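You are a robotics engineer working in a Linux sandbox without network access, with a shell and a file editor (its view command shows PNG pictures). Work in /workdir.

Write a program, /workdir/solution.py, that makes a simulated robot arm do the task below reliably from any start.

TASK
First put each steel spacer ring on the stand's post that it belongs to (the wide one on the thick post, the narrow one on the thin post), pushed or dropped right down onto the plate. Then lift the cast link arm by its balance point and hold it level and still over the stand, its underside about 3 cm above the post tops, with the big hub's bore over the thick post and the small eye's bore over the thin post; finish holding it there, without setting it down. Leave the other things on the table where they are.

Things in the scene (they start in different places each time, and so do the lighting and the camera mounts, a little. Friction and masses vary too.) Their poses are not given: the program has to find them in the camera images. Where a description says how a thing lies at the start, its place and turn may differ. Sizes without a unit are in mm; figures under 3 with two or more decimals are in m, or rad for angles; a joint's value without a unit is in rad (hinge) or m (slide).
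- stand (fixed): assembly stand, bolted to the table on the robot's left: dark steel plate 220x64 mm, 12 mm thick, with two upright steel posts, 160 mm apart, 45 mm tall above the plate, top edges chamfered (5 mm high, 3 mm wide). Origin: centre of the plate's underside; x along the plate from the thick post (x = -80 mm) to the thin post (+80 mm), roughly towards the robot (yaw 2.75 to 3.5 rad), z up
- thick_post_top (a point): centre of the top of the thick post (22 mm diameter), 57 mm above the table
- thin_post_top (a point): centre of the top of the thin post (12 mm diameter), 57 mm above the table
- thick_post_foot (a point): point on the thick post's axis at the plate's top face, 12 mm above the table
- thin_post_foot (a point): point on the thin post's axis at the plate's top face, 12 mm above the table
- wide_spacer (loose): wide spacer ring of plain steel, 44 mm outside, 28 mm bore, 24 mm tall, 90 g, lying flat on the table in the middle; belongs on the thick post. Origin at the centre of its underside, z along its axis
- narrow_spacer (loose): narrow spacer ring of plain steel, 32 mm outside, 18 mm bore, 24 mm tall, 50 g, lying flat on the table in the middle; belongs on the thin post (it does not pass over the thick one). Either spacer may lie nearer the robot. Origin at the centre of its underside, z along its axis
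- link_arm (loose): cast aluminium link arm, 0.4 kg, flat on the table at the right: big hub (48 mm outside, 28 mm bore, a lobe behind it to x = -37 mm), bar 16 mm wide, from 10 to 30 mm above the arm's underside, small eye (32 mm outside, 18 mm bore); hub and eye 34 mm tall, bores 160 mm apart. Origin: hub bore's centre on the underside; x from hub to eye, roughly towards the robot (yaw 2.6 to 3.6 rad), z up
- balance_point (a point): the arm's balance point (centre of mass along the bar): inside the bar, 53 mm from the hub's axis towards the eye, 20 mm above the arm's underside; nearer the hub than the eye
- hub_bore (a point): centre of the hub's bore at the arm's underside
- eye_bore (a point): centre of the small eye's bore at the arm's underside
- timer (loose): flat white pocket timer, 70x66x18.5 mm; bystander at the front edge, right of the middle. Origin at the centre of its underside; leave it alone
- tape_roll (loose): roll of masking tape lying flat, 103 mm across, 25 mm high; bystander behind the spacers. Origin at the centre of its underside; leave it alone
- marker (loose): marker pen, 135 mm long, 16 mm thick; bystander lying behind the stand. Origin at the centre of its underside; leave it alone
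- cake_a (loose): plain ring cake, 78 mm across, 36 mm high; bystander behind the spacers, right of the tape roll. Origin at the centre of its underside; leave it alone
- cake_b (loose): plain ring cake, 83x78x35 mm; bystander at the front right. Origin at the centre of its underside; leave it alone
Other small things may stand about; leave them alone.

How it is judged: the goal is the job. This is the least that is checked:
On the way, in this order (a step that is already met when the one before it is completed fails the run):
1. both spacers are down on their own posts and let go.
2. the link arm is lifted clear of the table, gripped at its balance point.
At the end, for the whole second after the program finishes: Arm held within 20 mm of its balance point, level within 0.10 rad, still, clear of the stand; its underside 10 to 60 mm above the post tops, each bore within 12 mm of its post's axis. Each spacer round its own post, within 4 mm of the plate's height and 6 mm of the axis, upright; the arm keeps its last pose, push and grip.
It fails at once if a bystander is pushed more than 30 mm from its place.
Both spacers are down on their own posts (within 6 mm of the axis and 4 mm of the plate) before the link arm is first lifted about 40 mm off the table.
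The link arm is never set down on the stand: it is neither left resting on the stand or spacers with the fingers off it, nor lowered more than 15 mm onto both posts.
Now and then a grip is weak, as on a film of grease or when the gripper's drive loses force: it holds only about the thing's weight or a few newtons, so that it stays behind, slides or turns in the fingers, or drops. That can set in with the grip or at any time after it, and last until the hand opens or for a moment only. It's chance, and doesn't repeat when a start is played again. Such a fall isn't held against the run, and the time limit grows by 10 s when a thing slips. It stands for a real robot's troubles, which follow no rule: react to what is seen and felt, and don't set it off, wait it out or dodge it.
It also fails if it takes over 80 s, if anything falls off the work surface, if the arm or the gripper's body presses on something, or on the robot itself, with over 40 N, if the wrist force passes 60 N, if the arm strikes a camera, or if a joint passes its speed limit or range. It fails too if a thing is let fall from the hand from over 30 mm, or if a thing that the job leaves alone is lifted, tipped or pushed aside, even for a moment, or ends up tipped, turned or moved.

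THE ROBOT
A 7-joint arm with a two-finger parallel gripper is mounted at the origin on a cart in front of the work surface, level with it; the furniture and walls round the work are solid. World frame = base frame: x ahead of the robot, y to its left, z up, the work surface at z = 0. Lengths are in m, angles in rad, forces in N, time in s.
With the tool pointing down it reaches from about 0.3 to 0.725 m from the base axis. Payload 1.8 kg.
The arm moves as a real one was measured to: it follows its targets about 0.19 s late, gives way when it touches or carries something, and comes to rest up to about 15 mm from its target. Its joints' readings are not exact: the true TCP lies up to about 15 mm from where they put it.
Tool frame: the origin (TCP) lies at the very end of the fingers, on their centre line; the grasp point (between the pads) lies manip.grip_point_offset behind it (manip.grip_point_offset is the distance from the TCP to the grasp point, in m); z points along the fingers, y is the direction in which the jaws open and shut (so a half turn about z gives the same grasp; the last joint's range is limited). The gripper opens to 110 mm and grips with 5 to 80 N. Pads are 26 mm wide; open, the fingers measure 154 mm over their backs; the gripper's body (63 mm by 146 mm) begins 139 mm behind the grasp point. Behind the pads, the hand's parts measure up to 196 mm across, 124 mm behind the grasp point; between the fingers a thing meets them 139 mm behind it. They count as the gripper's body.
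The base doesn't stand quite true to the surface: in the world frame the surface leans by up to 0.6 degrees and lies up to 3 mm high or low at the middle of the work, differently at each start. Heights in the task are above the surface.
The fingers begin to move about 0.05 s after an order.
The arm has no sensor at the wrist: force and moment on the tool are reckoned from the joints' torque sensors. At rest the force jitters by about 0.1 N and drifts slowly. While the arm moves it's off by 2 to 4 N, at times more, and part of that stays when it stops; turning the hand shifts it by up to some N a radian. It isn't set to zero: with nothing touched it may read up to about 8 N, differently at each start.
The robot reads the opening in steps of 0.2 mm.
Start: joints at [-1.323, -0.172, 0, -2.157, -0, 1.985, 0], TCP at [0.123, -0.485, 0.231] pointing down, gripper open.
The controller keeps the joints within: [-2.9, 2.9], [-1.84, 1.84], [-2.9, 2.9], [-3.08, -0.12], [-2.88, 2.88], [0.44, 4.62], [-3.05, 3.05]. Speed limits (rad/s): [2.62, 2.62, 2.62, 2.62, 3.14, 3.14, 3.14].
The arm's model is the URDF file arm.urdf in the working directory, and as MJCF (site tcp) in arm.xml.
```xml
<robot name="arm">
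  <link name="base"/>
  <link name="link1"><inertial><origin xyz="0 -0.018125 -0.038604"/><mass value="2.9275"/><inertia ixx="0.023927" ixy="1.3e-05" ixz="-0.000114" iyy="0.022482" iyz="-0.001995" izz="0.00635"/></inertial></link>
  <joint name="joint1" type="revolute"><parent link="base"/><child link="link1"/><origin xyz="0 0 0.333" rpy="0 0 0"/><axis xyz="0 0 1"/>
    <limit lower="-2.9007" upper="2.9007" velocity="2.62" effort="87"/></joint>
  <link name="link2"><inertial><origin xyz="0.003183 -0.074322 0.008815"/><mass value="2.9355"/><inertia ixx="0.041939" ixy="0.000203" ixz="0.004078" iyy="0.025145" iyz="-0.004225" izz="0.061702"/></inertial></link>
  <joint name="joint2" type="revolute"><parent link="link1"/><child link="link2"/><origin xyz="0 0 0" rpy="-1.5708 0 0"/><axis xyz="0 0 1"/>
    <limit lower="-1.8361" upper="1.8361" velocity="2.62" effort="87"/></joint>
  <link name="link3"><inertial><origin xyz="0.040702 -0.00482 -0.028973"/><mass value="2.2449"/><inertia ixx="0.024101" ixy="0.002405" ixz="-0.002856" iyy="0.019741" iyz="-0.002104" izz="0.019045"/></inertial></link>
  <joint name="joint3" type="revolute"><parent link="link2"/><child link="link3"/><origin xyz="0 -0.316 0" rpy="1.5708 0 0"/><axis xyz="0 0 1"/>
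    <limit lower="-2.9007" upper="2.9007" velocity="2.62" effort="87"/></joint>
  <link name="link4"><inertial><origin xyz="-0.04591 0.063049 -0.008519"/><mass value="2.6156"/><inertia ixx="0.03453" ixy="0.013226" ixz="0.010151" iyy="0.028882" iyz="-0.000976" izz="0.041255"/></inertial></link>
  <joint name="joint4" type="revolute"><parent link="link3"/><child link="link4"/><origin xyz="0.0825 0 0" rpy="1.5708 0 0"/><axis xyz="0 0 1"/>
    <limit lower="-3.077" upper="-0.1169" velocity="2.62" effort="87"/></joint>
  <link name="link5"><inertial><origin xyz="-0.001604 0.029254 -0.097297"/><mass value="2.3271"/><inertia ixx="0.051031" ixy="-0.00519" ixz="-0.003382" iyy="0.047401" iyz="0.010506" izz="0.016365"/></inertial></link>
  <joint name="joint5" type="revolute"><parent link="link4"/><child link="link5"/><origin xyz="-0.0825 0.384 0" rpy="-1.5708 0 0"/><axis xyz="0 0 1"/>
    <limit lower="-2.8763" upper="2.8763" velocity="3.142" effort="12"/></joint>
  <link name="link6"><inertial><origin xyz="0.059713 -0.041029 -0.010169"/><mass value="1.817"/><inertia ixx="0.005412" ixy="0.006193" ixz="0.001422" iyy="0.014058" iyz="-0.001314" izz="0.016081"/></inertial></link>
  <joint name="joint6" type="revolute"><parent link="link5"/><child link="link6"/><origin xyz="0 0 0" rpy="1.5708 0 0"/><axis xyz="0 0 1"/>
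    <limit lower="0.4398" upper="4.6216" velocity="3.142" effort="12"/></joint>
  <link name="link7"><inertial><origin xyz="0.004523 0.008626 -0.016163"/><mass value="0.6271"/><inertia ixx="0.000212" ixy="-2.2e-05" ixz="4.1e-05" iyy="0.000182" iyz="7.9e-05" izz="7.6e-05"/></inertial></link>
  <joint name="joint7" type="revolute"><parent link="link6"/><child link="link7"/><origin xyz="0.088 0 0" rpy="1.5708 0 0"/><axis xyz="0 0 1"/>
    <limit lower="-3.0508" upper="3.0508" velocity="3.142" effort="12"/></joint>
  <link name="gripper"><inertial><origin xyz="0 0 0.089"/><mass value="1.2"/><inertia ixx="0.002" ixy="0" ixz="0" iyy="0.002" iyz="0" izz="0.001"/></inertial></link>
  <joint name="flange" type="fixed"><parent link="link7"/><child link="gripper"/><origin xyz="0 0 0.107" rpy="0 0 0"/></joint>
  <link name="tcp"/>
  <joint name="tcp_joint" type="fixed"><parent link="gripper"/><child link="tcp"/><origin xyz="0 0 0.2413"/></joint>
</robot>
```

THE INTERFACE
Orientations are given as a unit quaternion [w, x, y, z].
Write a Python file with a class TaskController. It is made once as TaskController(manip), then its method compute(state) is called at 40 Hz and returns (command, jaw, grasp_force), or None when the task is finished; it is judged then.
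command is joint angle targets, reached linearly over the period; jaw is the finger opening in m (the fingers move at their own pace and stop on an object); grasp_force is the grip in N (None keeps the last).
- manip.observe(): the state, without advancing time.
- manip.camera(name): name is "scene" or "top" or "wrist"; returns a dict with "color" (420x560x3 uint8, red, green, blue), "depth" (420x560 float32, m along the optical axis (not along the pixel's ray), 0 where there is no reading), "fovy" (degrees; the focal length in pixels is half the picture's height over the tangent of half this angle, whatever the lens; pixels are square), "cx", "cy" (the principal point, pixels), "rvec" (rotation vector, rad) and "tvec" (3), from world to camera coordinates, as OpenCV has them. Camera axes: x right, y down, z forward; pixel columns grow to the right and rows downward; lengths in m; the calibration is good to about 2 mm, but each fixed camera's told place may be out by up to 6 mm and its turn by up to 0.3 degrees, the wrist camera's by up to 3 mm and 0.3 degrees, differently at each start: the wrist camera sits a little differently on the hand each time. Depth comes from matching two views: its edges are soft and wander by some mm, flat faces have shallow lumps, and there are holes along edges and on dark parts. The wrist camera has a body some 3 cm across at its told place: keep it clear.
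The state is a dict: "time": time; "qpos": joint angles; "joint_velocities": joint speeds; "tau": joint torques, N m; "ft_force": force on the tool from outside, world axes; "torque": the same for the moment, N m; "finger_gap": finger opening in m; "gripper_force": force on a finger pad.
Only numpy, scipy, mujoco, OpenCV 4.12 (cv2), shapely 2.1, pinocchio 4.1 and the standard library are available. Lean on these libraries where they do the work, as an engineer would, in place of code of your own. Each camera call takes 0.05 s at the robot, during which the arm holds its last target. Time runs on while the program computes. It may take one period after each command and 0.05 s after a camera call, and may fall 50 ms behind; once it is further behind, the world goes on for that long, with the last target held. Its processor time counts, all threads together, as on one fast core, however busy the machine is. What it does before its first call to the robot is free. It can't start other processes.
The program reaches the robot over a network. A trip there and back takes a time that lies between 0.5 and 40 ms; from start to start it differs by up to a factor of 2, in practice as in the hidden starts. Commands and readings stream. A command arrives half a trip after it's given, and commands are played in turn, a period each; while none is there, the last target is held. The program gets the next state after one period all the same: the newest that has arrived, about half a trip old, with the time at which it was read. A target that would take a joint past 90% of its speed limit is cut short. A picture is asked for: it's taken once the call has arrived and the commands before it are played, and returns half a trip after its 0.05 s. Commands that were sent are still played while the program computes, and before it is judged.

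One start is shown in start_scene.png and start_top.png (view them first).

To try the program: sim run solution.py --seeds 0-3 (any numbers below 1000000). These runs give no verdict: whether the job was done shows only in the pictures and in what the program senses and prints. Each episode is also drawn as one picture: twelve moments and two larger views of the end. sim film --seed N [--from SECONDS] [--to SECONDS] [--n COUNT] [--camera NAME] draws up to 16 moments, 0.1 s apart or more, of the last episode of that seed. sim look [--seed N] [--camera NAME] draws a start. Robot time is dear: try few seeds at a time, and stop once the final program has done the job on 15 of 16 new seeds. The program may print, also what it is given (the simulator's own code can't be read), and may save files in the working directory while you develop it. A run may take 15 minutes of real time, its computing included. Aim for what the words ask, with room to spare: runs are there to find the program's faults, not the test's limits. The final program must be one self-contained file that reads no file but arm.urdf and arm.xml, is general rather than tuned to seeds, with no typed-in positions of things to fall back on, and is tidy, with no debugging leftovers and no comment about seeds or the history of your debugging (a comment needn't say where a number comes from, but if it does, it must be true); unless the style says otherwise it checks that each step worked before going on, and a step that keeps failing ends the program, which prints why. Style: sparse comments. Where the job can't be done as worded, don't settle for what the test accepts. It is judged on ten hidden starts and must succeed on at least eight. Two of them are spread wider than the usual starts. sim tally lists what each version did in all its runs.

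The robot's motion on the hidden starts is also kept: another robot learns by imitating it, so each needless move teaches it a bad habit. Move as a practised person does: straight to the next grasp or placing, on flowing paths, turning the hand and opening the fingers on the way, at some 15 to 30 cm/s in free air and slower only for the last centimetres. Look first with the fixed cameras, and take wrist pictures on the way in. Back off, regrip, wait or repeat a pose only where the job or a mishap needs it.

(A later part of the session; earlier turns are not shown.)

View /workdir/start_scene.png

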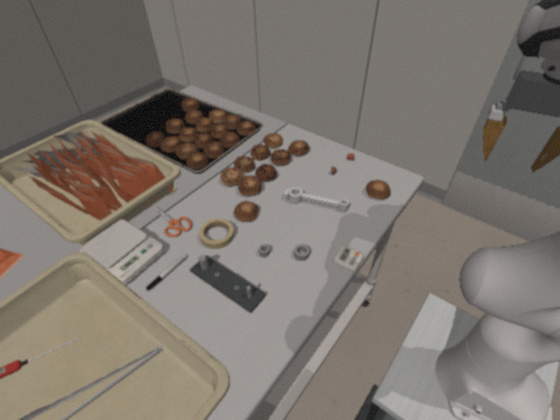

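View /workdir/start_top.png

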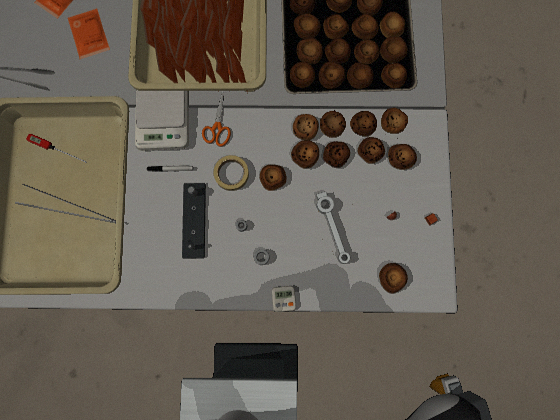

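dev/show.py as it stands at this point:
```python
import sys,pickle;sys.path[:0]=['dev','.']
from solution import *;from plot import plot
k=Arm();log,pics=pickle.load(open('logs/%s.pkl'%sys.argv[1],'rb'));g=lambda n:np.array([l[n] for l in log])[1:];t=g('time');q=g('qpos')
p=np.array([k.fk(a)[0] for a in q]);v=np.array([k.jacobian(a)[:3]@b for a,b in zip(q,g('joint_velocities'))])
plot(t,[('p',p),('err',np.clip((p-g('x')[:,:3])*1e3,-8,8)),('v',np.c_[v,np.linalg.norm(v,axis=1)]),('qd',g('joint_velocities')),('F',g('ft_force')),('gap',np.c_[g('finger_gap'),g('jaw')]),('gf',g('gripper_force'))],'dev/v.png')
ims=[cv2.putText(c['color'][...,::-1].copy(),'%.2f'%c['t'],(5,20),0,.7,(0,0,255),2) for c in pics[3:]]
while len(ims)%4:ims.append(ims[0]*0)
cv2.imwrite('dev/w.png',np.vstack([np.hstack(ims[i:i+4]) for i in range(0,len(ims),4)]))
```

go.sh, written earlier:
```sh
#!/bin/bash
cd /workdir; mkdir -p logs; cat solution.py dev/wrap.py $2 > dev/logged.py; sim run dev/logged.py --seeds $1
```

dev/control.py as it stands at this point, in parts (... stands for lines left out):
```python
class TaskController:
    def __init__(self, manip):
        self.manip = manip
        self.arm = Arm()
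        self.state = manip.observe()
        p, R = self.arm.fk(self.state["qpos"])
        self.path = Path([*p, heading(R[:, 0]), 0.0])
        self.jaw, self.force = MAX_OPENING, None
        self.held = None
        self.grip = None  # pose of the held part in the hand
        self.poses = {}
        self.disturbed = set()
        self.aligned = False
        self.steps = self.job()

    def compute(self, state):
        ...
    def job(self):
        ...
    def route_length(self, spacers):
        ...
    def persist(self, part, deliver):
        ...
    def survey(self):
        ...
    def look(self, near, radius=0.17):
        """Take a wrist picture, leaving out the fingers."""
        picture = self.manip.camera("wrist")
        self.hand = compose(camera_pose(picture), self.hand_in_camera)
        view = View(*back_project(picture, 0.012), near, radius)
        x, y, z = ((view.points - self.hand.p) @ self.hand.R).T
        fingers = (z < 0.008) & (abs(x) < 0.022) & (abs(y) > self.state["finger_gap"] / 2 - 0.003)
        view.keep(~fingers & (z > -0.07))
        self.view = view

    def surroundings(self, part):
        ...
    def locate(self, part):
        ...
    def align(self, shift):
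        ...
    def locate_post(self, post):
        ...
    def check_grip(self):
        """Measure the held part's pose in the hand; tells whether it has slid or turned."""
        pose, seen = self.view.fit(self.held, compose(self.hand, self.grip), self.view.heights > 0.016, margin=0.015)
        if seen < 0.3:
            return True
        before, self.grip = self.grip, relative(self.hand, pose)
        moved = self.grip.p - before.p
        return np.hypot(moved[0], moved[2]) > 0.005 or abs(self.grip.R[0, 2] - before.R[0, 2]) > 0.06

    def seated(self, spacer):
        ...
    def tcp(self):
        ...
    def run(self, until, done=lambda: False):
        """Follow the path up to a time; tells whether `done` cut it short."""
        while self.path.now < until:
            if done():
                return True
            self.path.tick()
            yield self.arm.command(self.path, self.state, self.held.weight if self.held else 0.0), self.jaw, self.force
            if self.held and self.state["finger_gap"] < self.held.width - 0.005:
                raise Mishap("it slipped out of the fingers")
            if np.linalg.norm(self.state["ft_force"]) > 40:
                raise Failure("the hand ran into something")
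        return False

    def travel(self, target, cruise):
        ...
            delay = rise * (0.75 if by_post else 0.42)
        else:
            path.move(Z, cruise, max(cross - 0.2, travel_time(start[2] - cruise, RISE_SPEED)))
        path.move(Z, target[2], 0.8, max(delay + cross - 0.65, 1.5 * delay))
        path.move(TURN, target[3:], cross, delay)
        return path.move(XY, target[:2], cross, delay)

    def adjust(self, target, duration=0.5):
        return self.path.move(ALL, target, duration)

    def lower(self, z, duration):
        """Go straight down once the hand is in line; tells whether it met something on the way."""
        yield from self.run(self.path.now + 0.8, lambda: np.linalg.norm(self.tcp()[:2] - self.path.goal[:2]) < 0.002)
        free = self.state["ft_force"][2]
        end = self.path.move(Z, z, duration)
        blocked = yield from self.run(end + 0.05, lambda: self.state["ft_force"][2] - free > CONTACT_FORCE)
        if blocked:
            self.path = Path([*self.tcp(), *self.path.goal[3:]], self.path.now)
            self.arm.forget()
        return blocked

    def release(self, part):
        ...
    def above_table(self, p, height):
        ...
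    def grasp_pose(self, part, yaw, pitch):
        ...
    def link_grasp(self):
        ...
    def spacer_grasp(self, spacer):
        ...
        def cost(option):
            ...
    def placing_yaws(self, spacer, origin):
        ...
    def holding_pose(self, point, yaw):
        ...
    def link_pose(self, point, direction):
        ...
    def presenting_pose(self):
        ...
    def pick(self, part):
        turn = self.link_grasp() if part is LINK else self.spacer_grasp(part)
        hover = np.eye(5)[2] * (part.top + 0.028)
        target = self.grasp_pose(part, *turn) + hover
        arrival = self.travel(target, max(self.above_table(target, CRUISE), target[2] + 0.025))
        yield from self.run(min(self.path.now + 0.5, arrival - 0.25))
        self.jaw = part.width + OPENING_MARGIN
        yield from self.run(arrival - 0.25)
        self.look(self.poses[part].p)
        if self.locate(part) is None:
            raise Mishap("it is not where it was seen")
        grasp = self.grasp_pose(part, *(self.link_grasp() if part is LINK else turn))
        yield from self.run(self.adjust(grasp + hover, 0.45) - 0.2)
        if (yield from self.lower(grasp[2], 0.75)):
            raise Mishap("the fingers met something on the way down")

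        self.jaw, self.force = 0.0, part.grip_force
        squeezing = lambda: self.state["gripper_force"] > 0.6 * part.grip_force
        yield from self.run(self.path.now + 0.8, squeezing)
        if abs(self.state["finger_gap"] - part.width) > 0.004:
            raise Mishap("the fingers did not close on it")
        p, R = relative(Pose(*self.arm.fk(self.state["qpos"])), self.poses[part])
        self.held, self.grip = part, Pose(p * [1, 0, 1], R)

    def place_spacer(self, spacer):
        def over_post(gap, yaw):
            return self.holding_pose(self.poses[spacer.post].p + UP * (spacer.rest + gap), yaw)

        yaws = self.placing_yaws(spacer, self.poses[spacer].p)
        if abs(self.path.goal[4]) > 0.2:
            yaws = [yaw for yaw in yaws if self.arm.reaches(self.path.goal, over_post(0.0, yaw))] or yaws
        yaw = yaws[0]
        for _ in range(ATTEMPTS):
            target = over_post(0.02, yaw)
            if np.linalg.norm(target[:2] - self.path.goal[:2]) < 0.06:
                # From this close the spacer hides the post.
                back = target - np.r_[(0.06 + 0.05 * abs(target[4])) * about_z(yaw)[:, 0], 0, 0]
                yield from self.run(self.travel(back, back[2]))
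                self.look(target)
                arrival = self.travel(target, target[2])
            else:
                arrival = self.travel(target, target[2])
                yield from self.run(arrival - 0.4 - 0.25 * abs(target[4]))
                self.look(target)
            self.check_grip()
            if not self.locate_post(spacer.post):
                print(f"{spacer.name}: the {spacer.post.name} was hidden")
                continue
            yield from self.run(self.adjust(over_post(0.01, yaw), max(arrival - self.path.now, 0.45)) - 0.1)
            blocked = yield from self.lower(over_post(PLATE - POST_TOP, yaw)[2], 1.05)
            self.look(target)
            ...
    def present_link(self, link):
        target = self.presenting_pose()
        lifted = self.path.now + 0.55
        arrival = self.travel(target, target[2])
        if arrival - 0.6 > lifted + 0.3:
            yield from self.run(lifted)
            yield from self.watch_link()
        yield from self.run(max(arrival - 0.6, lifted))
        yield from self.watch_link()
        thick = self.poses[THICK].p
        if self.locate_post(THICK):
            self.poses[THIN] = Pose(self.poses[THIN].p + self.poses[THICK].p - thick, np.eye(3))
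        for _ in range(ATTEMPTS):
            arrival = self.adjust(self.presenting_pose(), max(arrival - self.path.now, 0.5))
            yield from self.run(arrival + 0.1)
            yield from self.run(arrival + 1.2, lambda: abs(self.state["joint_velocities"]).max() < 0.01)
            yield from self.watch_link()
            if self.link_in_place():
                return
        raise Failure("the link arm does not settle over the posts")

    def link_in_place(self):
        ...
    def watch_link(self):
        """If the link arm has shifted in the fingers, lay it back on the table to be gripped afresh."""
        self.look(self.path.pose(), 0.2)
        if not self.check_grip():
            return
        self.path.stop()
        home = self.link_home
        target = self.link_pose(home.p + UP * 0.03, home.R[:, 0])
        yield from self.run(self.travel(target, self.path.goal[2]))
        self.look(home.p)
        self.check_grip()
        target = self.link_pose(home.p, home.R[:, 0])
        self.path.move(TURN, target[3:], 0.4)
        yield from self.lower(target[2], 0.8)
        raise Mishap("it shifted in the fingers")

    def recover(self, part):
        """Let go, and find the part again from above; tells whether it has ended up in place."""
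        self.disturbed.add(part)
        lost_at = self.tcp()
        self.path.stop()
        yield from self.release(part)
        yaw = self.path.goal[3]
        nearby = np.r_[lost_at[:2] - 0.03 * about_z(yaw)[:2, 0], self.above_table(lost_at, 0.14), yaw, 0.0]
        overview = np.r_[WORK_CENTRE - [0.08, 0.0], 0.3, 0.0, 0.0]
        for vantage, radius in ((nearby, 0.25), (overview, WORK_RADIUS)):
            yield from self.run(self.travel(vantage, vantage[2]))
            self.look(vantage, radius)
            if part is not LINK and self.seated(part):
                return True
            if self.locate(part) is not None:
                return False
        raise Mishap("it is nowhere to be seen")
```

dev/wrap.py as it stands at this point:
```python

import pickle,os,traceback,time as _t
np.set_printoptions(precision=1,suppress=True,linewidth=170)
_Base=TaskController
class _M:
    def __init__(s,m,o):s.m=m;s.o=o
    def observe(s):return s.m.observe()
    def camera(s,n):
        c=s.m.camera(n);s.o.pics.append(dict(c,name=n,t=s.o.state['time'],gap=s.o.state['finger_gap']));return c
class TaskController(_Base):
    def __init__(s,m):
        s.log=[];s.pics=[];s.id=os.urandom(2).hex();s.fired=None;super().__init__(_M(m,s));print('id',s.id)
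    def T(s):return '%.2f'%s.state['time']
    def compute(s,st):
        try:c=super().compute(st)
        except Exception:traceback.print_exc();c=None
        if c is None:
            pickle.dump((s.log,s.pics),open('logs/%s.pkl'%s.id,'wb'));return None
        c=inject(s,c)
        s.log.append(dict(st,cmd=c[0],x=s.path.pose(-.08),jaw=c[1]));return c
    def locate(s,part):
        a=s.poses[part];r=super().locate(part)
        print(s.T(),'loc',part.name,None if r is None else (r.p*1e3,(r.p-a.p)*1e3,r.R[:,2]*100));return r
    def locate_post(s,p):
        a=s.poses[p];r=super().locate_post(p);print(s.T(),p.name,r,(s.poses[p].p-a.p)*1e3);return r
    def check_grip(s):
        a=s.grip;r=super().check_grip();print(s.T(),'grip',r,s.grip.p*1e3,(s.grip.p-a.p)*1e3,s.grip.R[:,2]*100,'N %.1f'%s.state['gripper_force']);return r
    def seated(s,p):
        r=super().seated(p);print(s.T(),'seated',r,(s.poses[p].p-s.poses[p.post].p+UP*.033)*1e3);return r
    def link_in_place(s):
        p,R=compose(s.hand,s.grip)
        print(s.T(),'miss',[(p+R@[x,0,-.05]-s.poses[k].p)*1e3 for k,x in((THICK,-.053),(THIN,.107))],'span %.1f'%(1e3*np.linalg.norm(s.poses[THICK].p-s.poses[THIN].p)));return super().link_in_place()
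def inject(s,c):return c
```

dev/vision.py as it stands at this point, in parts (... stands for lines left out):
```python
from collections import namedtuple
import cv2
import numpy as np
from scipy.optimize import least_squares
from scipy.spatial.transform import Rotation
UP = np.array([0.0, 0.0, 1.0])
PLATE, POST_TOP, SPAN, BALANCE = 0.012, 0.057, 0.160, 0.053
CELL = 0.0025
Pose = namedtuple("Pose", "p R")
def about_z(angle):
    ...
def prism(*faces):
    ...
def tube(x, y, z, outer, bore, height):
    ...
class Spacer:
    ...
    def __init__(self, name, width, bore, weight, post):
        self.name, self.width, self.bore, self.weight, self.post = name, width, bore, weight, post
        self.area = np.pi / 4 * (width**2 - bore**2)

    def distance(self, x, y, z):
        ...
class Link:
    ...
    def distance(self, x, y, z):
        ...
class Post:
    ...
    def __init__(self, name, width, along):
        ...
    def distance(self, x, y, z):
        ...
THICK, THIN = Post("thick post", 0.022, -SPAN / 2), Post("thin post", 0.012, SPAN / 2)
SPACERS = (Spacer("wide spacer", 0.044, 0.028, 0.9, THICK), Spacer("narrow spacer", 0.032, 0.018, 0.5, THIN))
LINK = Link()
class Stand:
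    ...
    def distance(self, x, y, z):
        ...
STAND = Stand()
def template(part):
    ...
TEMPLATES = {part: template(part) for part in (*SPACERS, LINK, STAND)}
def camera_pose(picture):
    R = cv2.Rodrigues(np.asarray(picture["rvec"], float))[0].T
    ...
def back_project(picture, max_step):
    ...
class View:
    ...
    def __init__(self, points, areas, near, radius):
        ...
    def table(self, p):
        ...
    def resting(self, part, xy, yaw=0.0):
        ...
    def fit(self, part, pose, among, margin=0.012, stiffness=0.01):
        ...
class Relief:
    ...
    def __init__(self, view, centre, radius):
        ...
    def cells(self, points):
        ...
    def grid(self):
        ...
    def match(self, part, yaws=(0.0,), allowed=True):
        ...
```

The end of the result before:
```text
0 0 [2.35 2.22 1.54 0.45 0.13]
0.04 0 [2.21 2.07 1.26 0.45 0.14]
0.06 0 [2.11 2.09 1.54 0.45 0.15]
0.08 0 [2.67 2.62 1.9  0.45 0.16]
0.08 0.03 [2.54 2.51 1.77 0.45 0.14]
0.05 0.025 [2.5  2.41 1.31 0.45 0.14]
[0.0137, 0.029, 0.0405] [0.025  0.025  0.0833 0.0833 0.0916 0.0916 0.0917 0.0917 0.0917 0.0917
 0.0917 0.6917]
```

```bash
cd /workdir; cat > dev/ed.py <<'E'
def edit(*pairs):
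    s=open('/workdir/solution.py').read()
    for a,b in pairs:
        assert s.count(a)==1,(s.count(a),a)
        s=s.replace(a,b)
    open('/workdir/solution.py','w').write(s)
E
python - <<'E'
import sys;sys.path.insert(0,'dev');from ed import edit
edit(
('''        picture = self.manip.camera("wrist")
        self.hand''','''        picture = self.manip.camera("wrist")
        self.path.now += 0.04  # the arm coasts on while the picture is taken
        self.hand'''),
('''    def lower(self, z, duration):
        """Go straight down once the hand is in line; tells whether it met something on the way."""
        yield from self.run(self.path.now + 0.8, lambda: np.linalg.norm(self.tcp()[:2] - self.path.goal[:2]) < 0.002)
''','''    def lower(self, z, duration, within, overlap=0.0):
        """Go down once the hand is nearly in line; tells whether it met something on the way."""
        yield from self.run(self.path.now + 1.2, lambda: np.linalg.norm(self.tcp()[:2] - self.path.goal[:2]) < within)
'''),
('self.run(end + 0.05, lambda','self.run(end - overlap, lambda'),
('''        yield from self.run(min(self.path.now + 0.5, arrival - 0.25))
        self.jaw = part.width + OPENING_MARGIN
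        yield from self.run(arrival - 0.25)
''','''        glance = arrival - (0.3 if self.aligned else 0.45)
        yield from self.run(min(self.path.now + 0.5, glance))
        self.jaw = part.width + OPENING_MARGIN
        yield from self.run(glance)
'''),
('''        yield from self.run(self.adjust(grasp + hover, 0.45) - 0.2)
        if (yield from self.lower(grasp[2], 0.75)):
''','''        self.path.move(XY + TURN, grasp[XY + TURN], 0.45)
        if (yield from self.lower(grasp[2], 0.8, within=0.015, overlap=0.05)):
'''),
('''        if abs(self.state["finger_gap"] - part.width) > 0.004:
''','''        self.gap = self.state["finger_gap"]
        if not -0.007 < self.gap - part.width < 0.004:
'''),
('self.held.width - 0.005','self.gap - 0.005'),
('''        self.grip = None  # pose of the held part in the hand
''','''        self.grip = None  # pose of the held part in the hand
        self.gap = None  # opening at which it was gripped
'''),
('''            yield from self.run(self.adjust(over_post(0.01, yaw), max(arrival - self.path.now, 0.45)) - 0.1)
            blocked = yield from self.lower(over_post(PLATE - POST_TOP, yaw)[2], 1.05)
''','''            self.path.move(ALL, over_post(0.014, yaw), max(arrival - self.path.now, 0.4))
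            yield from self.lower(over_post(PLATE - POST_TOP, yaw)[2], 1.1, within=0.008)
'''),
('''    def adjust(self, target, duration=0.5):
        return self.path.move(ALL, target, duration)

''','''    def come_to_rest(self):
        """Hold the last target until the joints stand still."""
        still = 0
        for _ in range(40):
            yield self.targets, self.jaw, self.force
            still = still + 1 if abs(self.state["joint_velocities"]).max() < 0.012 else 0
            if still == 5:
                return

'''),
('''            yield self.arm.command(self.path, self.state, self.held.weight if self.held else 0.0), self.jaw, self.force
''','''            self.targets = self.arm.command(self.path, self.state, self.held.weight if self.held else 0.0)
            yield self.targets, self.jaw, self.force
'''),
('''            arrival = self.adjust(self.presenting_pose(), max(arrival - self.path.now, 0.5))
            yield from self.run(arrival + 0.1)
            yield from self.run(arrival + 1.2, lambda: abs(self.state["joint_velocities"]).max() < 0.01)
''','''            arrival = self.path.move(ALL, self.presenting_pose(), max(arrival - self.path.now, 0.5))
            yield from self.run(arrival + 0.25)
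            yield from self.come_to_rest()
'''),
('self.lower(target[2], 0.8)','self.lower(target[2], 0.8, within=0.015)'),
)
E
python - <<'E'
s=open('/workdir/dev/wrap.py').read()
s=s.replace("        if c is None:\n","""        if c is None and len(getattr(s,'tail',[]))<30 and s.log:
            s.tail=getattr(s,'tail',[])+[s.tcp()];c=(s.targets,s.jaw,None)
            if len(s.tail)==30:print('after finish: drift mm',np.ptp(s.tail,axis=0)*1e3,'gap',st['finger_gap'])
        if c is None:\n""")
open('/workdir/dev/wrap.py','w').write(s)
E
dev/go.sh 1-4
```

```text
seed 1: ran (21.46 s, 0.46 s of it while the program computed)
  peaks (forces smoothed over 0.04 s; joint_speed as a share of its limit): {'wrist_N': 5.74, 'joint_speed': 0.49}
  printed:
    id 33b1
    2.53 loc wide spacer (array([ 466.6, -146.8,   17.2]), array([  4.1, -14.3,   6.3]), array([  1.1,   0.9, 100. ]))
    5.61 grip True [ 0.5 -2.3  4.1] [ 0.7 -2.3  8.8] [   0.4   -0.4 -100. ] N 30.0
    5.61 thick post True [ 3.4 -0.3  0.6]
    7.00 seated True [-0.5  0.4  0.7]
    8.62 loc narrow spacer (array([603.7,  -2.2,  17.8]), array([-0.4, -5.4,  1.5]), array([ -0.9,   0.9, 100. ]))
    10.87 grip False [ 2.2 -2.7 -4. ] [ 1.7 -2.7  0.4] [   0.8   -0.8 -100. ] N 30.0
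    10.87 thin post True [ 1.5  2.1 -0.9]
    12.27 seated True [ 0.5 -0.4  0.7]
    14.83 loc link arm (array([ 481.5, -356.7,   27.1]), array([-2.6,  0.1,  2.6]), array([  0.6,   1.4, 100. ]))
    16.48 grip False [  1.5  -2.6 -11.8] [ 1.4 -2.6  0.5] [   0.8   -1.6 -100. ] N 60.0
    18.23 grip False [  1.6  -2.5 -11.8] [0.  0.1 0. ] [   0.8   -1.4 -100. ] N 60.0
    18.23 thick post True [ 0.7 -0.7 -0.8]
    19.32 grip False [  1.5  -2.6 -11.8] [-0.1 -0.   0. ] [   0.8   -1.5 -100. ] N 60.0
    19.32 miss [array([-2.1, -0.7,  0.1]), array([-1.2, -0.4,  1.1])] span 161.0
    Done: both spacers are seated and the link arm is held over the posts.
    after finish: drift mm [0.1 0.1 0.1] gap 0.012240000000000001
seed 2: ran (21.99 s, 0.46 s of it while the program computed)
  peaks (forces smoothed over 0.04 s; joint_speed as a share of its limit): {'wrist_N': 6.17, 'joint_speed': 0.24}
  printed:
    id 0daa
    2.94 loc narrow spacer (array([558.8, -95.8,  15.5]), array([ -3.7, -10.8,   1.8]), array([ -0.7,   1.1, 100. ]))
    5.82 grip False [ 1.8  0.2 -5.4] [ 2.1  0.2 -0.4] [   0.2   -1.6 -100. ] N 30.0
    5.82 thin post True [ 2.  -2.3 -1.1]
    7.20 seated True [0.2 0.2 0.7]
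    9.23 loc wide spacer (array([634.6, -66.5,  17.3]), array([-1.7, -3.2,  1.3]), array([ -1.9,   1.3, 100. ]))
    11.58 grip False [ 1.1 -0.1 -4.3] [ 1.2 -0.1  0.4] [  -0.6   -1.2 -100. ] N 30.0
    11.58 thick post True [ 3.8  2.5 -0.4]
    13.03 seated True [0.3 0.2 0.9]
    15.61 loc link arm (array([ 525.7, -327.5,   23.4]), array([-5.6,  0.8,  1.9]), array([ -0.3,   1.9, 100. ]))
    17.24 grip False [  0.3  -0.  -12.3] [ 0.3 -0.   0.6] [  -0.9   -1.2 -100. ] N 60.0
    18.82 grip False [  0.2   0.2 -12.3] [-0.1  0.2 -0. ] [  -0.9   -0.8 -100. ] N 60.0
    18.82 thick post True [-0.4  2.5 -0.5]
    19.84 grip False [  0.4   0.3 -12.3] [0.1 0.1 0. ] [  -0.9   -1.1 -100. ] N 60.0
    19.84 miss [array([-0.1,  0. ,  0.9]), array([ 0.3,  1. , -0.8])] span 160.0
    Done: both spacers are seated and the link arm is held over the posts.
    after finish: drift mm [0. 0. 0.] gap 0.013680000000000001
seed 3: ran (20.69 s, 0.43 s of it while the program computed)
  peaks (forces smoothed over 0.04 s; joint_speed as a share of its limit): {'wrist_N': 5.48, 'joint_speed': 0.35}
  printed:
    id afc0
    2.94 loc narrow spacer (array([552.3, -68.4,  15.2]), array([ 2.3, -5.9,  4.4]), array([ -1.5,   1.8, 100. ]))
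    5.67 grip False [ 2.3 -0.4 -5.3] [ 2.5 -0.4 -0.3] [  -1.1   -1.6 -100. ] N 30.0
    5.67 thin post True [2.9 5.2 0.5]
    7.10 seated True [-0.2  0.4  0.6]
    8.55 loc wide spacer (array([511. ,  23.4,  15.5]), array([3.7, 4.3, 0.7]), array([ -1.7,   0.1, 100. ]))
    10.93 grip False [ 0.6 -0.6 -1.6] [ 0.9 -0.6  3.7] [  -1.2    0.3 -100. ] N 30.0
    10.93 thick post True [ 2.9 -1.5  2.4]
    12.31 seated True [-0.3  0.1  0.6]
    14.64 loc link arm (array([ 627.7, -205.1,   25.4]), array([-2.1,  3.3,  1.6]), array([ -1.9,   0.8, 100. ]))
    16.24 grip False [  0.3  -0.5 -12.2] [ 0.4 -0.5  0.6] [  -1.8   -1.5 -100. ] N 60.0
    17.54 grip False [  0.2  -0.6 -12.2] [-0.1 -0.1 -0. ] [  -1.8   -0.4 -100. ] N 60.0
    17.54 thick post True [ 0.8 -0.8 -0.9]
    18.54 grip False [  0.3  -0.4 -12.1] [0.1 0.2 0. ] [  -1.9   -1.1 -100. ] N 60.0
    18.54 miss [array([0.4, 1. , 0.3]), array([ 0.1, -0.1, -0. ])] span 159.7
    Done: both spacers are seated and the link arm is held over the posts.
    after finish: drift mm [0. 0. 0.] gap 0.012240000000000001
seed 4: ran (20.51 s, 0.5 s of it while the program computed)
  peaks (forces smoothed over 0.04 s; joint_speed as a share of its limit): {'wrist_N': 5.39, 'joint_speed': 0.34}
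  printed:
    id b111
    3.38 loc narrow spacer (array([652.5, -10.6,  16.5]), array([  7.5, -10.6,   7.7]), array([ -0.1,   2. , 100. ]))
    6.20 grip False [ 1.9 -0.4 -4.8] [ 2.3 -0.4 -0.7] [   0.7   -0.6 -100. ] N 28.6
    6.20 thin post True [ 1.1 -1.4 -1.7]
    7.57 seated True [0.1 0.4 0.5]
    8.98 loc wide spacer (array([520.8,  87. ,  17.2]), array([ 3.3,  2.6, -0.6]), array([ -0.8,   1.3, 100. ]))
    10.88 grip False [ 1.7 -0.3 -4.4] [ 1.3 -0.3  0.4] [   0.6   -1.  -100. ] N 30.0
    10.88 thick post True [ 2.8  3.1 -0.1]
    12.29 seated True [-0.6  0.5  0.5]
    14.48 loc link arm (array([ 616.1, -234.2,   26.4]), array([-4. ,  1.5,  1.3]), array([ -0.2,   1.7, 100. ]))
    16.12 grip False [  0.   -0.5 -11.6] [ 0.4 -0.5  0.3] [  -0.5   -1.9 -100. ] N 60.0
    17.39 grip False [ -0.1  -0.4 -11.7] [-0.1  0.1 -0. ] [  -0.4   -2.1 -100. ] N 60.0
    17.39 thick post True [ 0.4  0.3 -0.7]
    18.38 grip False [ -0.   -0.6 -11.6] [ 0.1 -0.2  0.1] [  -0.5   -1.5 -100. ] N 60.0
    18.38 miss [array([ 0.3, -0.7,  1.3]), array([ 0.3, -0.6, -0.2])] span 159.9
    Done: both spacers are seated and the link arm is held over the posts.
    after finish: drift mm [0.1 0.  0.1] gap 0.012240000000000001
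seed 1 drawn, picture: /workdir/pics/film_11_1.png
seed 2 drawn, picture: /workdir/pics/film_11_2.png
seed 3 drawn, picture: /workdir/pics/film_11_3.png
seed 4 drawn, picture: /workdir/pics/film_11_4.png
4 run
```

```bash
cd /workdir; python dev/show.py 33b1; python - <<'E'
import pickle,numpy as np
for i in ('33b1','0daa','afc0','b111'):
    log,_=pickle.load(open(f'/workdir/logs/{i}.pkl','rb'));last=None;o=[]
    for l in log:
        k=(round(l['finger_gap']*1e3,1),round(l['gripper_force']))
        if l['jaw']==0 and k!=last:o.append('%.2f:%s/%s'%(l['time'],*k))
        last=k
    print(i,' '.join(o))
E
```

View /workdir/dev/v.png

View /workdir/pics/film_11_1.png

```text
33b1 3.66:75.4/0 3.68:71.3/0 3.71:64.4/0 3.73:56.2/0 3.76:47.0/0 3.78:40.7/30 5.03:39.4/31 5.06:40.5/13 5.08:41.0/9 5.11:41.0/8 5.13:40.9/8 5.16:37.8/33 5.18:36.7/30 5.21:36.5/30 9.62:63.4/0 9.64:59.2/0 9.67:52.4/0 9.69:44.1/0 9.72:34.9/1 9.74:27.2/31 9.77:26.8/30 15.81:47.5/0 15.83:43.2/0 15.86:36.4/0 15.88:28.1/0 15.91:18.9/0 15.93:12.6/61 15.96:12.2/60
0daa 4.04:61.0/0 4.07:54.9/0 4.09:47.0/0 4.12:38.0/0 4.14:28.6/22 4.17:28.4/30 10.21:72.9/0 10.23:67.0/0 10.26:59.0/0 10.28:50.0/0 10.31:40.5/20 10.33:40.3/30 16.57:45.0/0 16.59:38.9/0 16.62:31.0/0 16.64:22.0/0 16.67:13.7/49 16.69:13.7/60
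afc0 4.09:61.0/0 4.12:54.9/0 4.14:47.0/0 4.17:38.0/0 4.19:28.8/31 4.22:28.8/30 9.51:72.9/0 9.53:67.0/0 9.56:59.0/0 9.58:50.0/0 9.61:40.9/30 10.71:39.2/32 10.73:40.3/12 10.76:41.4/7 10.78:41.4/6 10.81:38.2/30 10.83:38.0/30 15.59:45.0/0 15.62:38.9/0 15.64:31.0/0 15.67:22.0/0 15.69:13.5/43 15.72:12.4/60 15.74:12.2/60
b111 4.53:63.4/0 4.55:59.2/0 4.58:52.4/0 4.60:44.1/0 4.62:34.9/0 4.65:28.4/30 4.85:27.4/29 9.93:75.4/0 9.95:71.3/0 9.97:64.4/0 10.00:56.2/0 10.03:47.0/1 10.05:39.6/31 10.07:39.2/30 15.45:47.5/0 15.47:43.2/0 15.50:36.4/0 15.53:28.1/0 15.55:18.9/2 15.57:12.6/61 15.60:12.2/60
```

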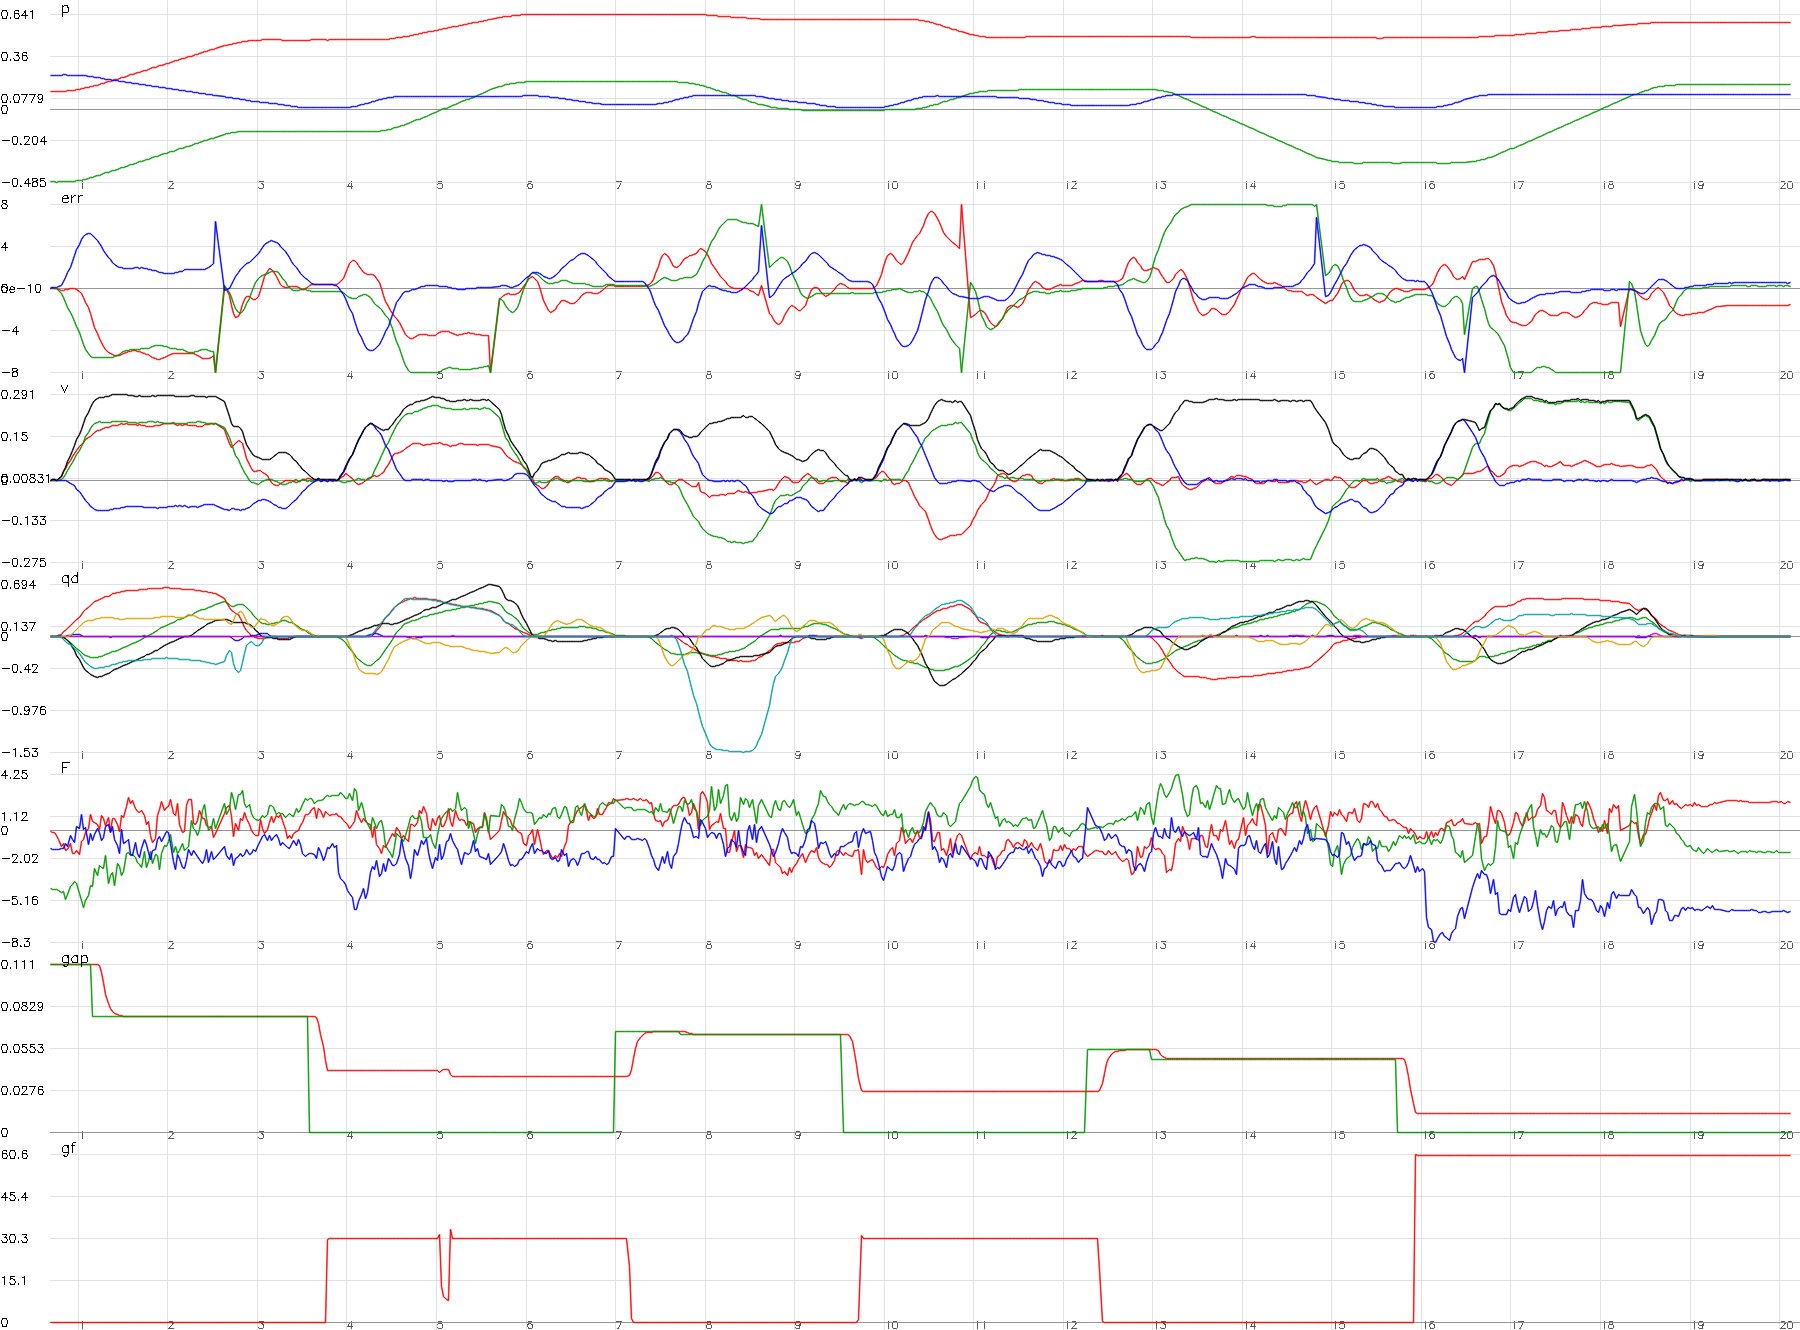

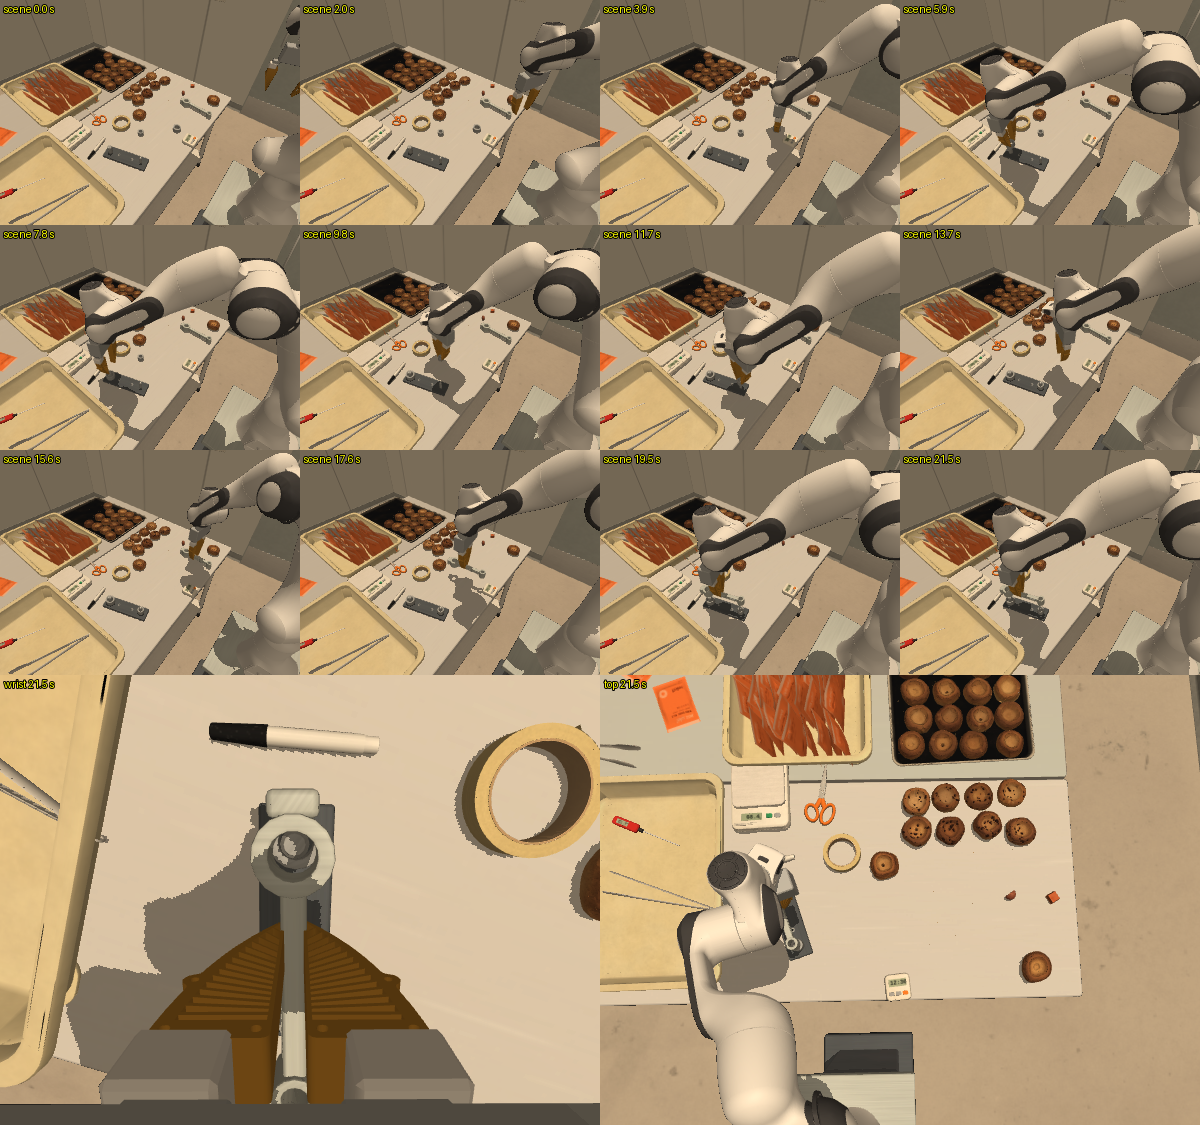

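```bash
cd /workdir; python - <<'E'
import sys;sys.path.insert(0,'dev');from ed import edit
edit(
('''        self.area = np.pi / 4 * (width**2 - bore**2)
''','''        self.area = np.pi / 4 * (width**2 - bore**2)
        self.empty_gap = 0.6 * width
'''),
('grip_force = 30.0','grip_force = 25.0'),
('grip_force = 60.0','grip_force, empty_gap = 50.0, 0.005'),
('self.gap - 0.005','self.held.empty_gap'),
('''        self.gap = None  # opening at which it was gripped
''','''        self.first_grip = None
'''),
('''            blob = labels == label
            cloud = self.points[blob]
            fits = [self.fit(part, guess, blob, margin=0.02) for guess in part.guesses(cloud)]
            misfits = [np.mean(abs(part.distance(*((cloud - p) @ R).T)) > 0.002) for (p, R), _ in fits]
            pose, seen = fits[np.argmin(misfits)]
            if min(misfits) < 0.25 and seen > 0.3:
                return pose
        return None
''','''            pose = self.explain(part, labels == label)
            if pose is not None:
                return pose
        return None

    def explain(self, part, blob, *hints):
        """Pose of the part that accounts for a blob of points, or None."""
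        cloud = self.points[blob]
        if len(cloud) < 50:
            return None
        best, least = None, 0.25
        for guess in (*hints, *part.guesses(cloud)):
            pose, seen = self.fit(part, guess, blob, margin=0.015)
            stray = np.mean(abs(part.distance(*((cloud - pose.p) @ pose.R).T)) > 0.002)
            if seen > 0.3 and stray < least:
                best, least = pose, stray
            if least < 0.04:
                break
        return best
'''),
('''        """Measure the held part's pose in the hand; tells whether it has slid or turned."""
        pose, seen = self.view.fit(self.held, compose(self.hand, self.grip), self.view.heights > 0.016, margin=0.015)
        if seen < 0.3:
            return True
        before, self.grip = self.grip, relative(self.hand, pose)
        moved = self.grip.p - before.p
        return np.hypot(moved[0], moved[2]) > 0.005 or abs(self.grip.R[0, 2] - before.R[0, 2]) > 0.06
''','''        """Measure the held part's pose in the hand; tells whether it is still as it was gripped."""
        view, expected = self.view, compose(self.hand, self.grip)
        offsets = view.points - expected.p
        blob = ((abs(offsets @ self.hand.R[:, 1]) < 0.028) & (np.linalg.norm(offsets, axis=1) < self.held.reach + 0.015)
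                & (offsets[:, 2] > -0.027) & (view.heights > 0.008))
        pose = view.explain(self.held, blob, expected)
        if pose is None:
            return False
        self.grip = relative(self.hand, pose)
        slid = np.linalg.norm((self.grip.p - self.first_grip.p)[[0, 2]])
        return slid < 0.005 and abs(self.grip.R[0, 2] - self.first_grip.R[0, 2]) < 0.08

    def firm(self, part):
        return self.state["gripper_force"] > 0.6 * part.grip_force
'''),
('''        arrival = self.travel(target, max(self.above_table(target, CRUISE), target[2] + 0.025))
''','''        far = np.linalg.norm(target[:2] - self.path.goal[:2]) > 0.03
        arrival = self.travel(target, max(self.above_table(target, CRUISE), target[2] + 0.025) if far else target[2])
'''),
('''        if self.locate(part) is None:
            raise Mishap("it is not''','''        if self.locate(part) is None or np.linalg.norm(self.poses[part].p[:2] - target[:2]) > 0.04:
            raise Mishap("it is not'''),
('''
        self.jaw, self.force = 0.0, part.grip_force
        squeezing = lambda: self.state["gripper_force"] > 0.6 * part.grip_force
        yield from self.run(self.path.now + 0.8, squeezing)
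        self.gap = self.state["finger_gap"]
        if not -0.007 < self.gap - part.width < 0.004:
            raise Mishap("the fingers did not close on it")
        p, R = relative(Pose(*self.arm.fk(self.state["qpos"])), self.poses[part])
        self.held, self.grip = part, Pose(p * [1, 0, 1], R)
''','''        yield from self.grasp(part)

    def grasp(self, part):
        for _ in range(2):
            self.jaw, self.force = 0.0, part.grip_force
            closed = yield from self.run(self.path.now + 0.8, lambda: self.state["finger_gap"] < part.width + 0.003)
            yield from self.run(self.path.now + 0.15, lambda: self.firm(part))
            if not closed or self.state["finger_gap"] < part.empty_gap:
                raise Mishap("the fingers did not close on it")
            if self.firm(part):
                p, R = relative(Pose(*self.arm.fk(self.state["qpos"])), self.poses[part])
                self.held = part
                self.grip = self.first_grip = Pose(p * [1, 0, 1], R)
                return
            print(f"{part.name}: the grip is weak")
            yield from self.release(part)
        raise Mishap("the grip stays weak")
'''),
('''        """If the link arm has shifted in the fingers, lay it back on the table to be gripped afresh."""''','''        """If the grip on the link arm is giving way, lay it back on the table to be gripped afresh."""'''),
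('''        if not self.check_grip():
            return
        self.path.stop()
''','''        if self.check_grip() and self.firm(LINK):
            return
        self.path.stop()
'''),
('''        yield from self.run(self.travel(target, self.path.goal[2]))
''','''        far = np.linalg.norm(target[:2] - self.path.goal[:2]) > 0.04
        droop = (SPAN - BALANCE) * abs(target[4] - self.path.goal[4])
        yield from self.run(self.travel(target, self.presenting_pose()[2] + droop if far else target[2]))
'''),
('''raise Mishap("it shifted in the fingers")''','''raise Mishap("the grip gave way")'''),
('''        for vantage, radius in ((nearby, 0.25), (overview, WORK_RADIUS)):
            yield from self.run(self.travel(vantage, vantage[2]))
            self.look(vantage, radius)
''','''        for vantage, radius in ((None, 0.17), (nearby, 0.25), (overview, WORK_RADIUS)):
            if vantage is not None:
                yield from self.run(self.travel(vantage, vantage[2]))
            self.look(self.path.goal, radius)
'''),
)
E
cat > dev/inj.py <<'E'
PLAN=__PLAN__
def inject(s,c):
    if not hasattr(s,'plan'):s.plan=list(PLAN);s.until=0;s.t0=None
    t=s.state['time']
    if t<s.until:return c[0],*s.what
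    if not s.held:s.t0=None;return c
    if s.t0 is None:s.t0=t;s.p0=s.tcp()
    for it in s.plan:
        name,when,dur,force=it
        if s.held.name.startswith(name):
            goal=s.poses[s.held.post].p if name!='link' else s.presenting_pose()
            d=np.linalg.norm(s.tcp()[:2]-goal[:2])
            if (when>=0 and t-s.t0>=when) or (when<0 and d<-when):
                s.plan.remove(it);s.until=t+dur;s.what=(s.held.width+.003,None) if force is None else (0.,force);print(s.T(),'INJECT',it,s.tcp()*1e3);return c[0],*s.what
            break
    return c
E
mk(){ sed "s/__PLAN__/$1/" dev/inj.py > dev/inj_now.py; }
mk "[('wide',0.0,.35,None),('wide',.8,.25,None),('narrow',.8,.25,None),('link',1.1,.25,None)]"; dev/go.sh 5-6 dev/inj_now.py
```

```text
seed 5: ran (33.29 s, 0.41 s of it while the program computed)
  peaks (forces smoothed over 0.04 s; joint_speed as a share of its limit): {'wrist_N': 6.06, 'joint_speed': 0.41}
  printed:
    id d7c2
    2.97 loc narrow spacer (array([427.6,  85.8,  15.5]), array([ 7.6, -6.7, -0.5]), array([ -2.6,   0.6, 100. ]))
    4.97 grip True [ 0.2  0.  -5.5] [-0.1  0.   0.1] [  -1.3   -0.4 -100. ] N 25.0
    4.97 thin post True [ 1.1 -0.5  0.3]
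    5.08 INJECT ('narrow', 0.8, 0.25, None) [456.2 125.7  88.1]
    narrow spacer: it slipped out of the fingers
    5.70 seated False [-52.6 -72.3 -12.8]
    5.70 loc narrow spacer None
    6.62 seated False [-52.6 -72.3 -12.8]
    6.62 loc narrow spacer (array([455.2,  23.4,  16.9]), array([ 27.6, -62.4,   1.4]), array([ -1.4,   0.3, 100. ]))
    7.45 loc narrow spacer (array([455.3,  23.5,  15.7]), array([ 0.1,  0.1, -1.2]), array([ -1.8,   1.3, 100. ]))
    9.48 grip True [-1.1  0.1 -4.8] [-0.6  0.1  0.6] [  -1.5   -0.7 -100. ] N 25.0
    9.48 thin post True [ 1.  -0.3 -0.4]
    10.88 seated True [0.3 0.2 0.9]
    12.18 loc wide spacer (array([493.1,  11.9,  15.9]), array([-2. ,  1.1,  1.2]), array([ -1.9,   1. , 100. ]))
    13.26 INJECT ('wide', 0.0, 0.35, None) [493.8  11.9  10.5]
    wide spacer: it slipped out of the fingers
    14.03 seated False [-143.  -116.2  -11.5]
    14.03 loc wide spacer (array([493.9,   9.4,  15.5]), array([ 0.8, -2.5, -0.4]), array([ -0.5,   0.2, 100. ]))
    14.19 loc wide spacer (array([494.2,   9.6,  15.5]), array([ 0.3,  0.2, -0.1]), array([ -0.9,  -0.1, 100. ]))
    16.07 INJECT ('wide', 0.8, 0.25, None) [518.6  32.6  85.2]
    16.39 grip False [-0.2 -0.  -5.6] [0. 0. 0.] [  -0.9   -0.  -100. ] N 0.0
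    16.39 thick post True [ 1.5 -0.6  1.9]
    wide spacer: it slipped out of the fingers
    16.74 seated False [-143.4 -117.9  -13.8]
    16.74 loc wide spacer (array([559.2,  81.5,  16.8]), array([65. , 72. ,  1.4]), array([ -1.7,   0.8, 100. ]))
    18.15 loc wide spacer (array([558.8,  82.1,  16.5]), array([-0.4,  0.6, -0.3]), array([ -1.6,   0.7, 100. ]))
    20.65 grip True [ 1.5  0.4 -5.2] [1.6 0.4 0.1] [   0.2   -1.6 -100. ] N 25.0
    20.65 thick post True [-0.3  0.1  0.4]
    21.93 seated True [-0.1  0.5  0.1]
    24.32 loc link arm (array([ 477.7, -286.2,   21.9]), array([-4.9, -2. ,  1.6]), array([ -0.8,   0.2, 100. ]))
    26.01 grip True [ -0.4   0.2 -12.5] [0.2 0.2 0.6] [  -0.7   -0.3 -100. ] N 50.0
    26.53 INJECT ('link', 1.1, 0.25, None) [ 498.6 -191.7   97.4]
    link arm: it slipped out of the fingers
    27.13 loc link arm (array([ 532. , -117.3,   23.9]), array([ 54.3, 169. ,   2. ]), array([ -1.3,   1.1, 100. ]))
    27.76 loc link arm (array([ 532. , -117.3,   22.9]), array([-0., -0., -1.]), array([ -1.3,   1.6, 100. ]))
    29.44 grip True [ -0.6  -0.1 -12.9] [-0.  -0.1  0.3] [  -1.1   -0.1 -100. ] N 50.0
    30.14 grip True [ -1.1  -0.2 -12.9] [-0.4 -0.1 -0. ] [  -1.1   -0.3 -100. ] N 50.0
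    30.14 thick post True [ 1.3 -1.5 -1.2]
    31.14 grip True [ -0.8   0.2 -12.8] [0.2 0.4 0.1] [  -1.1    0.5 -100. ] N 50.0
    31.14 miss [array([0.7, 0.7, 0.5]), array([-0.4,  0.3,  0.3])] span 159.0
    Done: both spacers are seated and the link arm is held over the posts.
    after finish: drift mm [0. 0. 0.] gap 0.013680000000000001
seed 6: ran (23.14 s, 0.97 s of it while the program computed)
  peaks (forces smoothed over 0.04 s; joint_speed as a share of its limit): {'wrist_N': 3.7, 'joint_speed': 0.66}
  printed:
    id dccf
    3.02 loc narrow spacer (array([421. ,  45.6,  21.9]), array([ 3.5, -6.9,  0.7]), array([ -1.5,   1.7, 100. ]))
    5.09 INJECT ('narrow', 0.8, 0.25, None) [429.2  86.7  93.3]
    5.22 grip True [ 1.3  0.4 -2.2] [1.7 0.4 2.8] [  -0.3   -0.6 -100. ] N 0.0
    5.22 thin post True [3.2 4.7 0.4]
    narrow spacer: it slipped out of the fingers
    5.71 seated False [ -31.1 -137.8  -12.2]
    5.71 loc narrow spacer None
    6.70 seated False [ -31.1 -137.8  -12.2]
    6.70 loc narrow spacer (array([432.6,  81.1,  27. ]), array([11.6, 35.5,  5.1]), array([ 87.2, -48.9,   1.7]))
    8.18 loc narrow spacer (array([433. ,  75.7,  24.2]), array([ 0.4, -5.4, -2.7]), array([ 87.4, -48.5,   3.1]))
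    narrow spacer: it slipped out of the fingers
    10.77 seated False [ -19.1 -107.7   -9.8]
    10.77 loc narrow spacer (array([436.3, 139.4,  99.6]), array([ 3.3, 63.7, 75.3]), array([-39.3,  64.8,  65.3]))
    12.28 loc narrow spacer (array([464.4, 157.5, 135.8]), array([28. , 18. , 36.3]), array([50.7, 43.4, 74.5]))
    narrow spacer: the fingers did not close on it
    13.95 seated False [ 12.2 -26.  101.8]
    13.95 loc narrow spacer (array([490.4, 168. , 136. ]), array([26. , 10.5,  0.2]), array([50.4, 46.2, 73. ]))
    16.03 loc narrow spacer (array([469.2, 201.2, 172.5]), array([-21.2,  33.2,  36.5]), array([-65.6,  57.5,  48.9]))
    narrow spacer: the fingers did not close on it
    17.76 seated False [ 17.   17.7 138.5]
    17.76 loc narrow spacer (array([456.6, 217.5, 175.4]), array([-12.6,  16.3,   2.9]), array([-55.8,  43.4,  70.7]))
    19.54 loc narrow spacer (array([475.7, 245.2, 209.6]), array([19.1, 27.7, 34.2]), array([30.8, 70.6, 63.8]))
    narrow spacer: the fingers did not close on it
    Stopped: the narrow spacer went wrong 5 times
    after finish: drift mm [0.1 0.2 0.1] gap 0.0016200000000000001
seed 5 drawn, picture: /workdir/pics/film_13_5.png
seed 6 drawn, picture: /workdir/pics/film_13_6.png
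2 run
```

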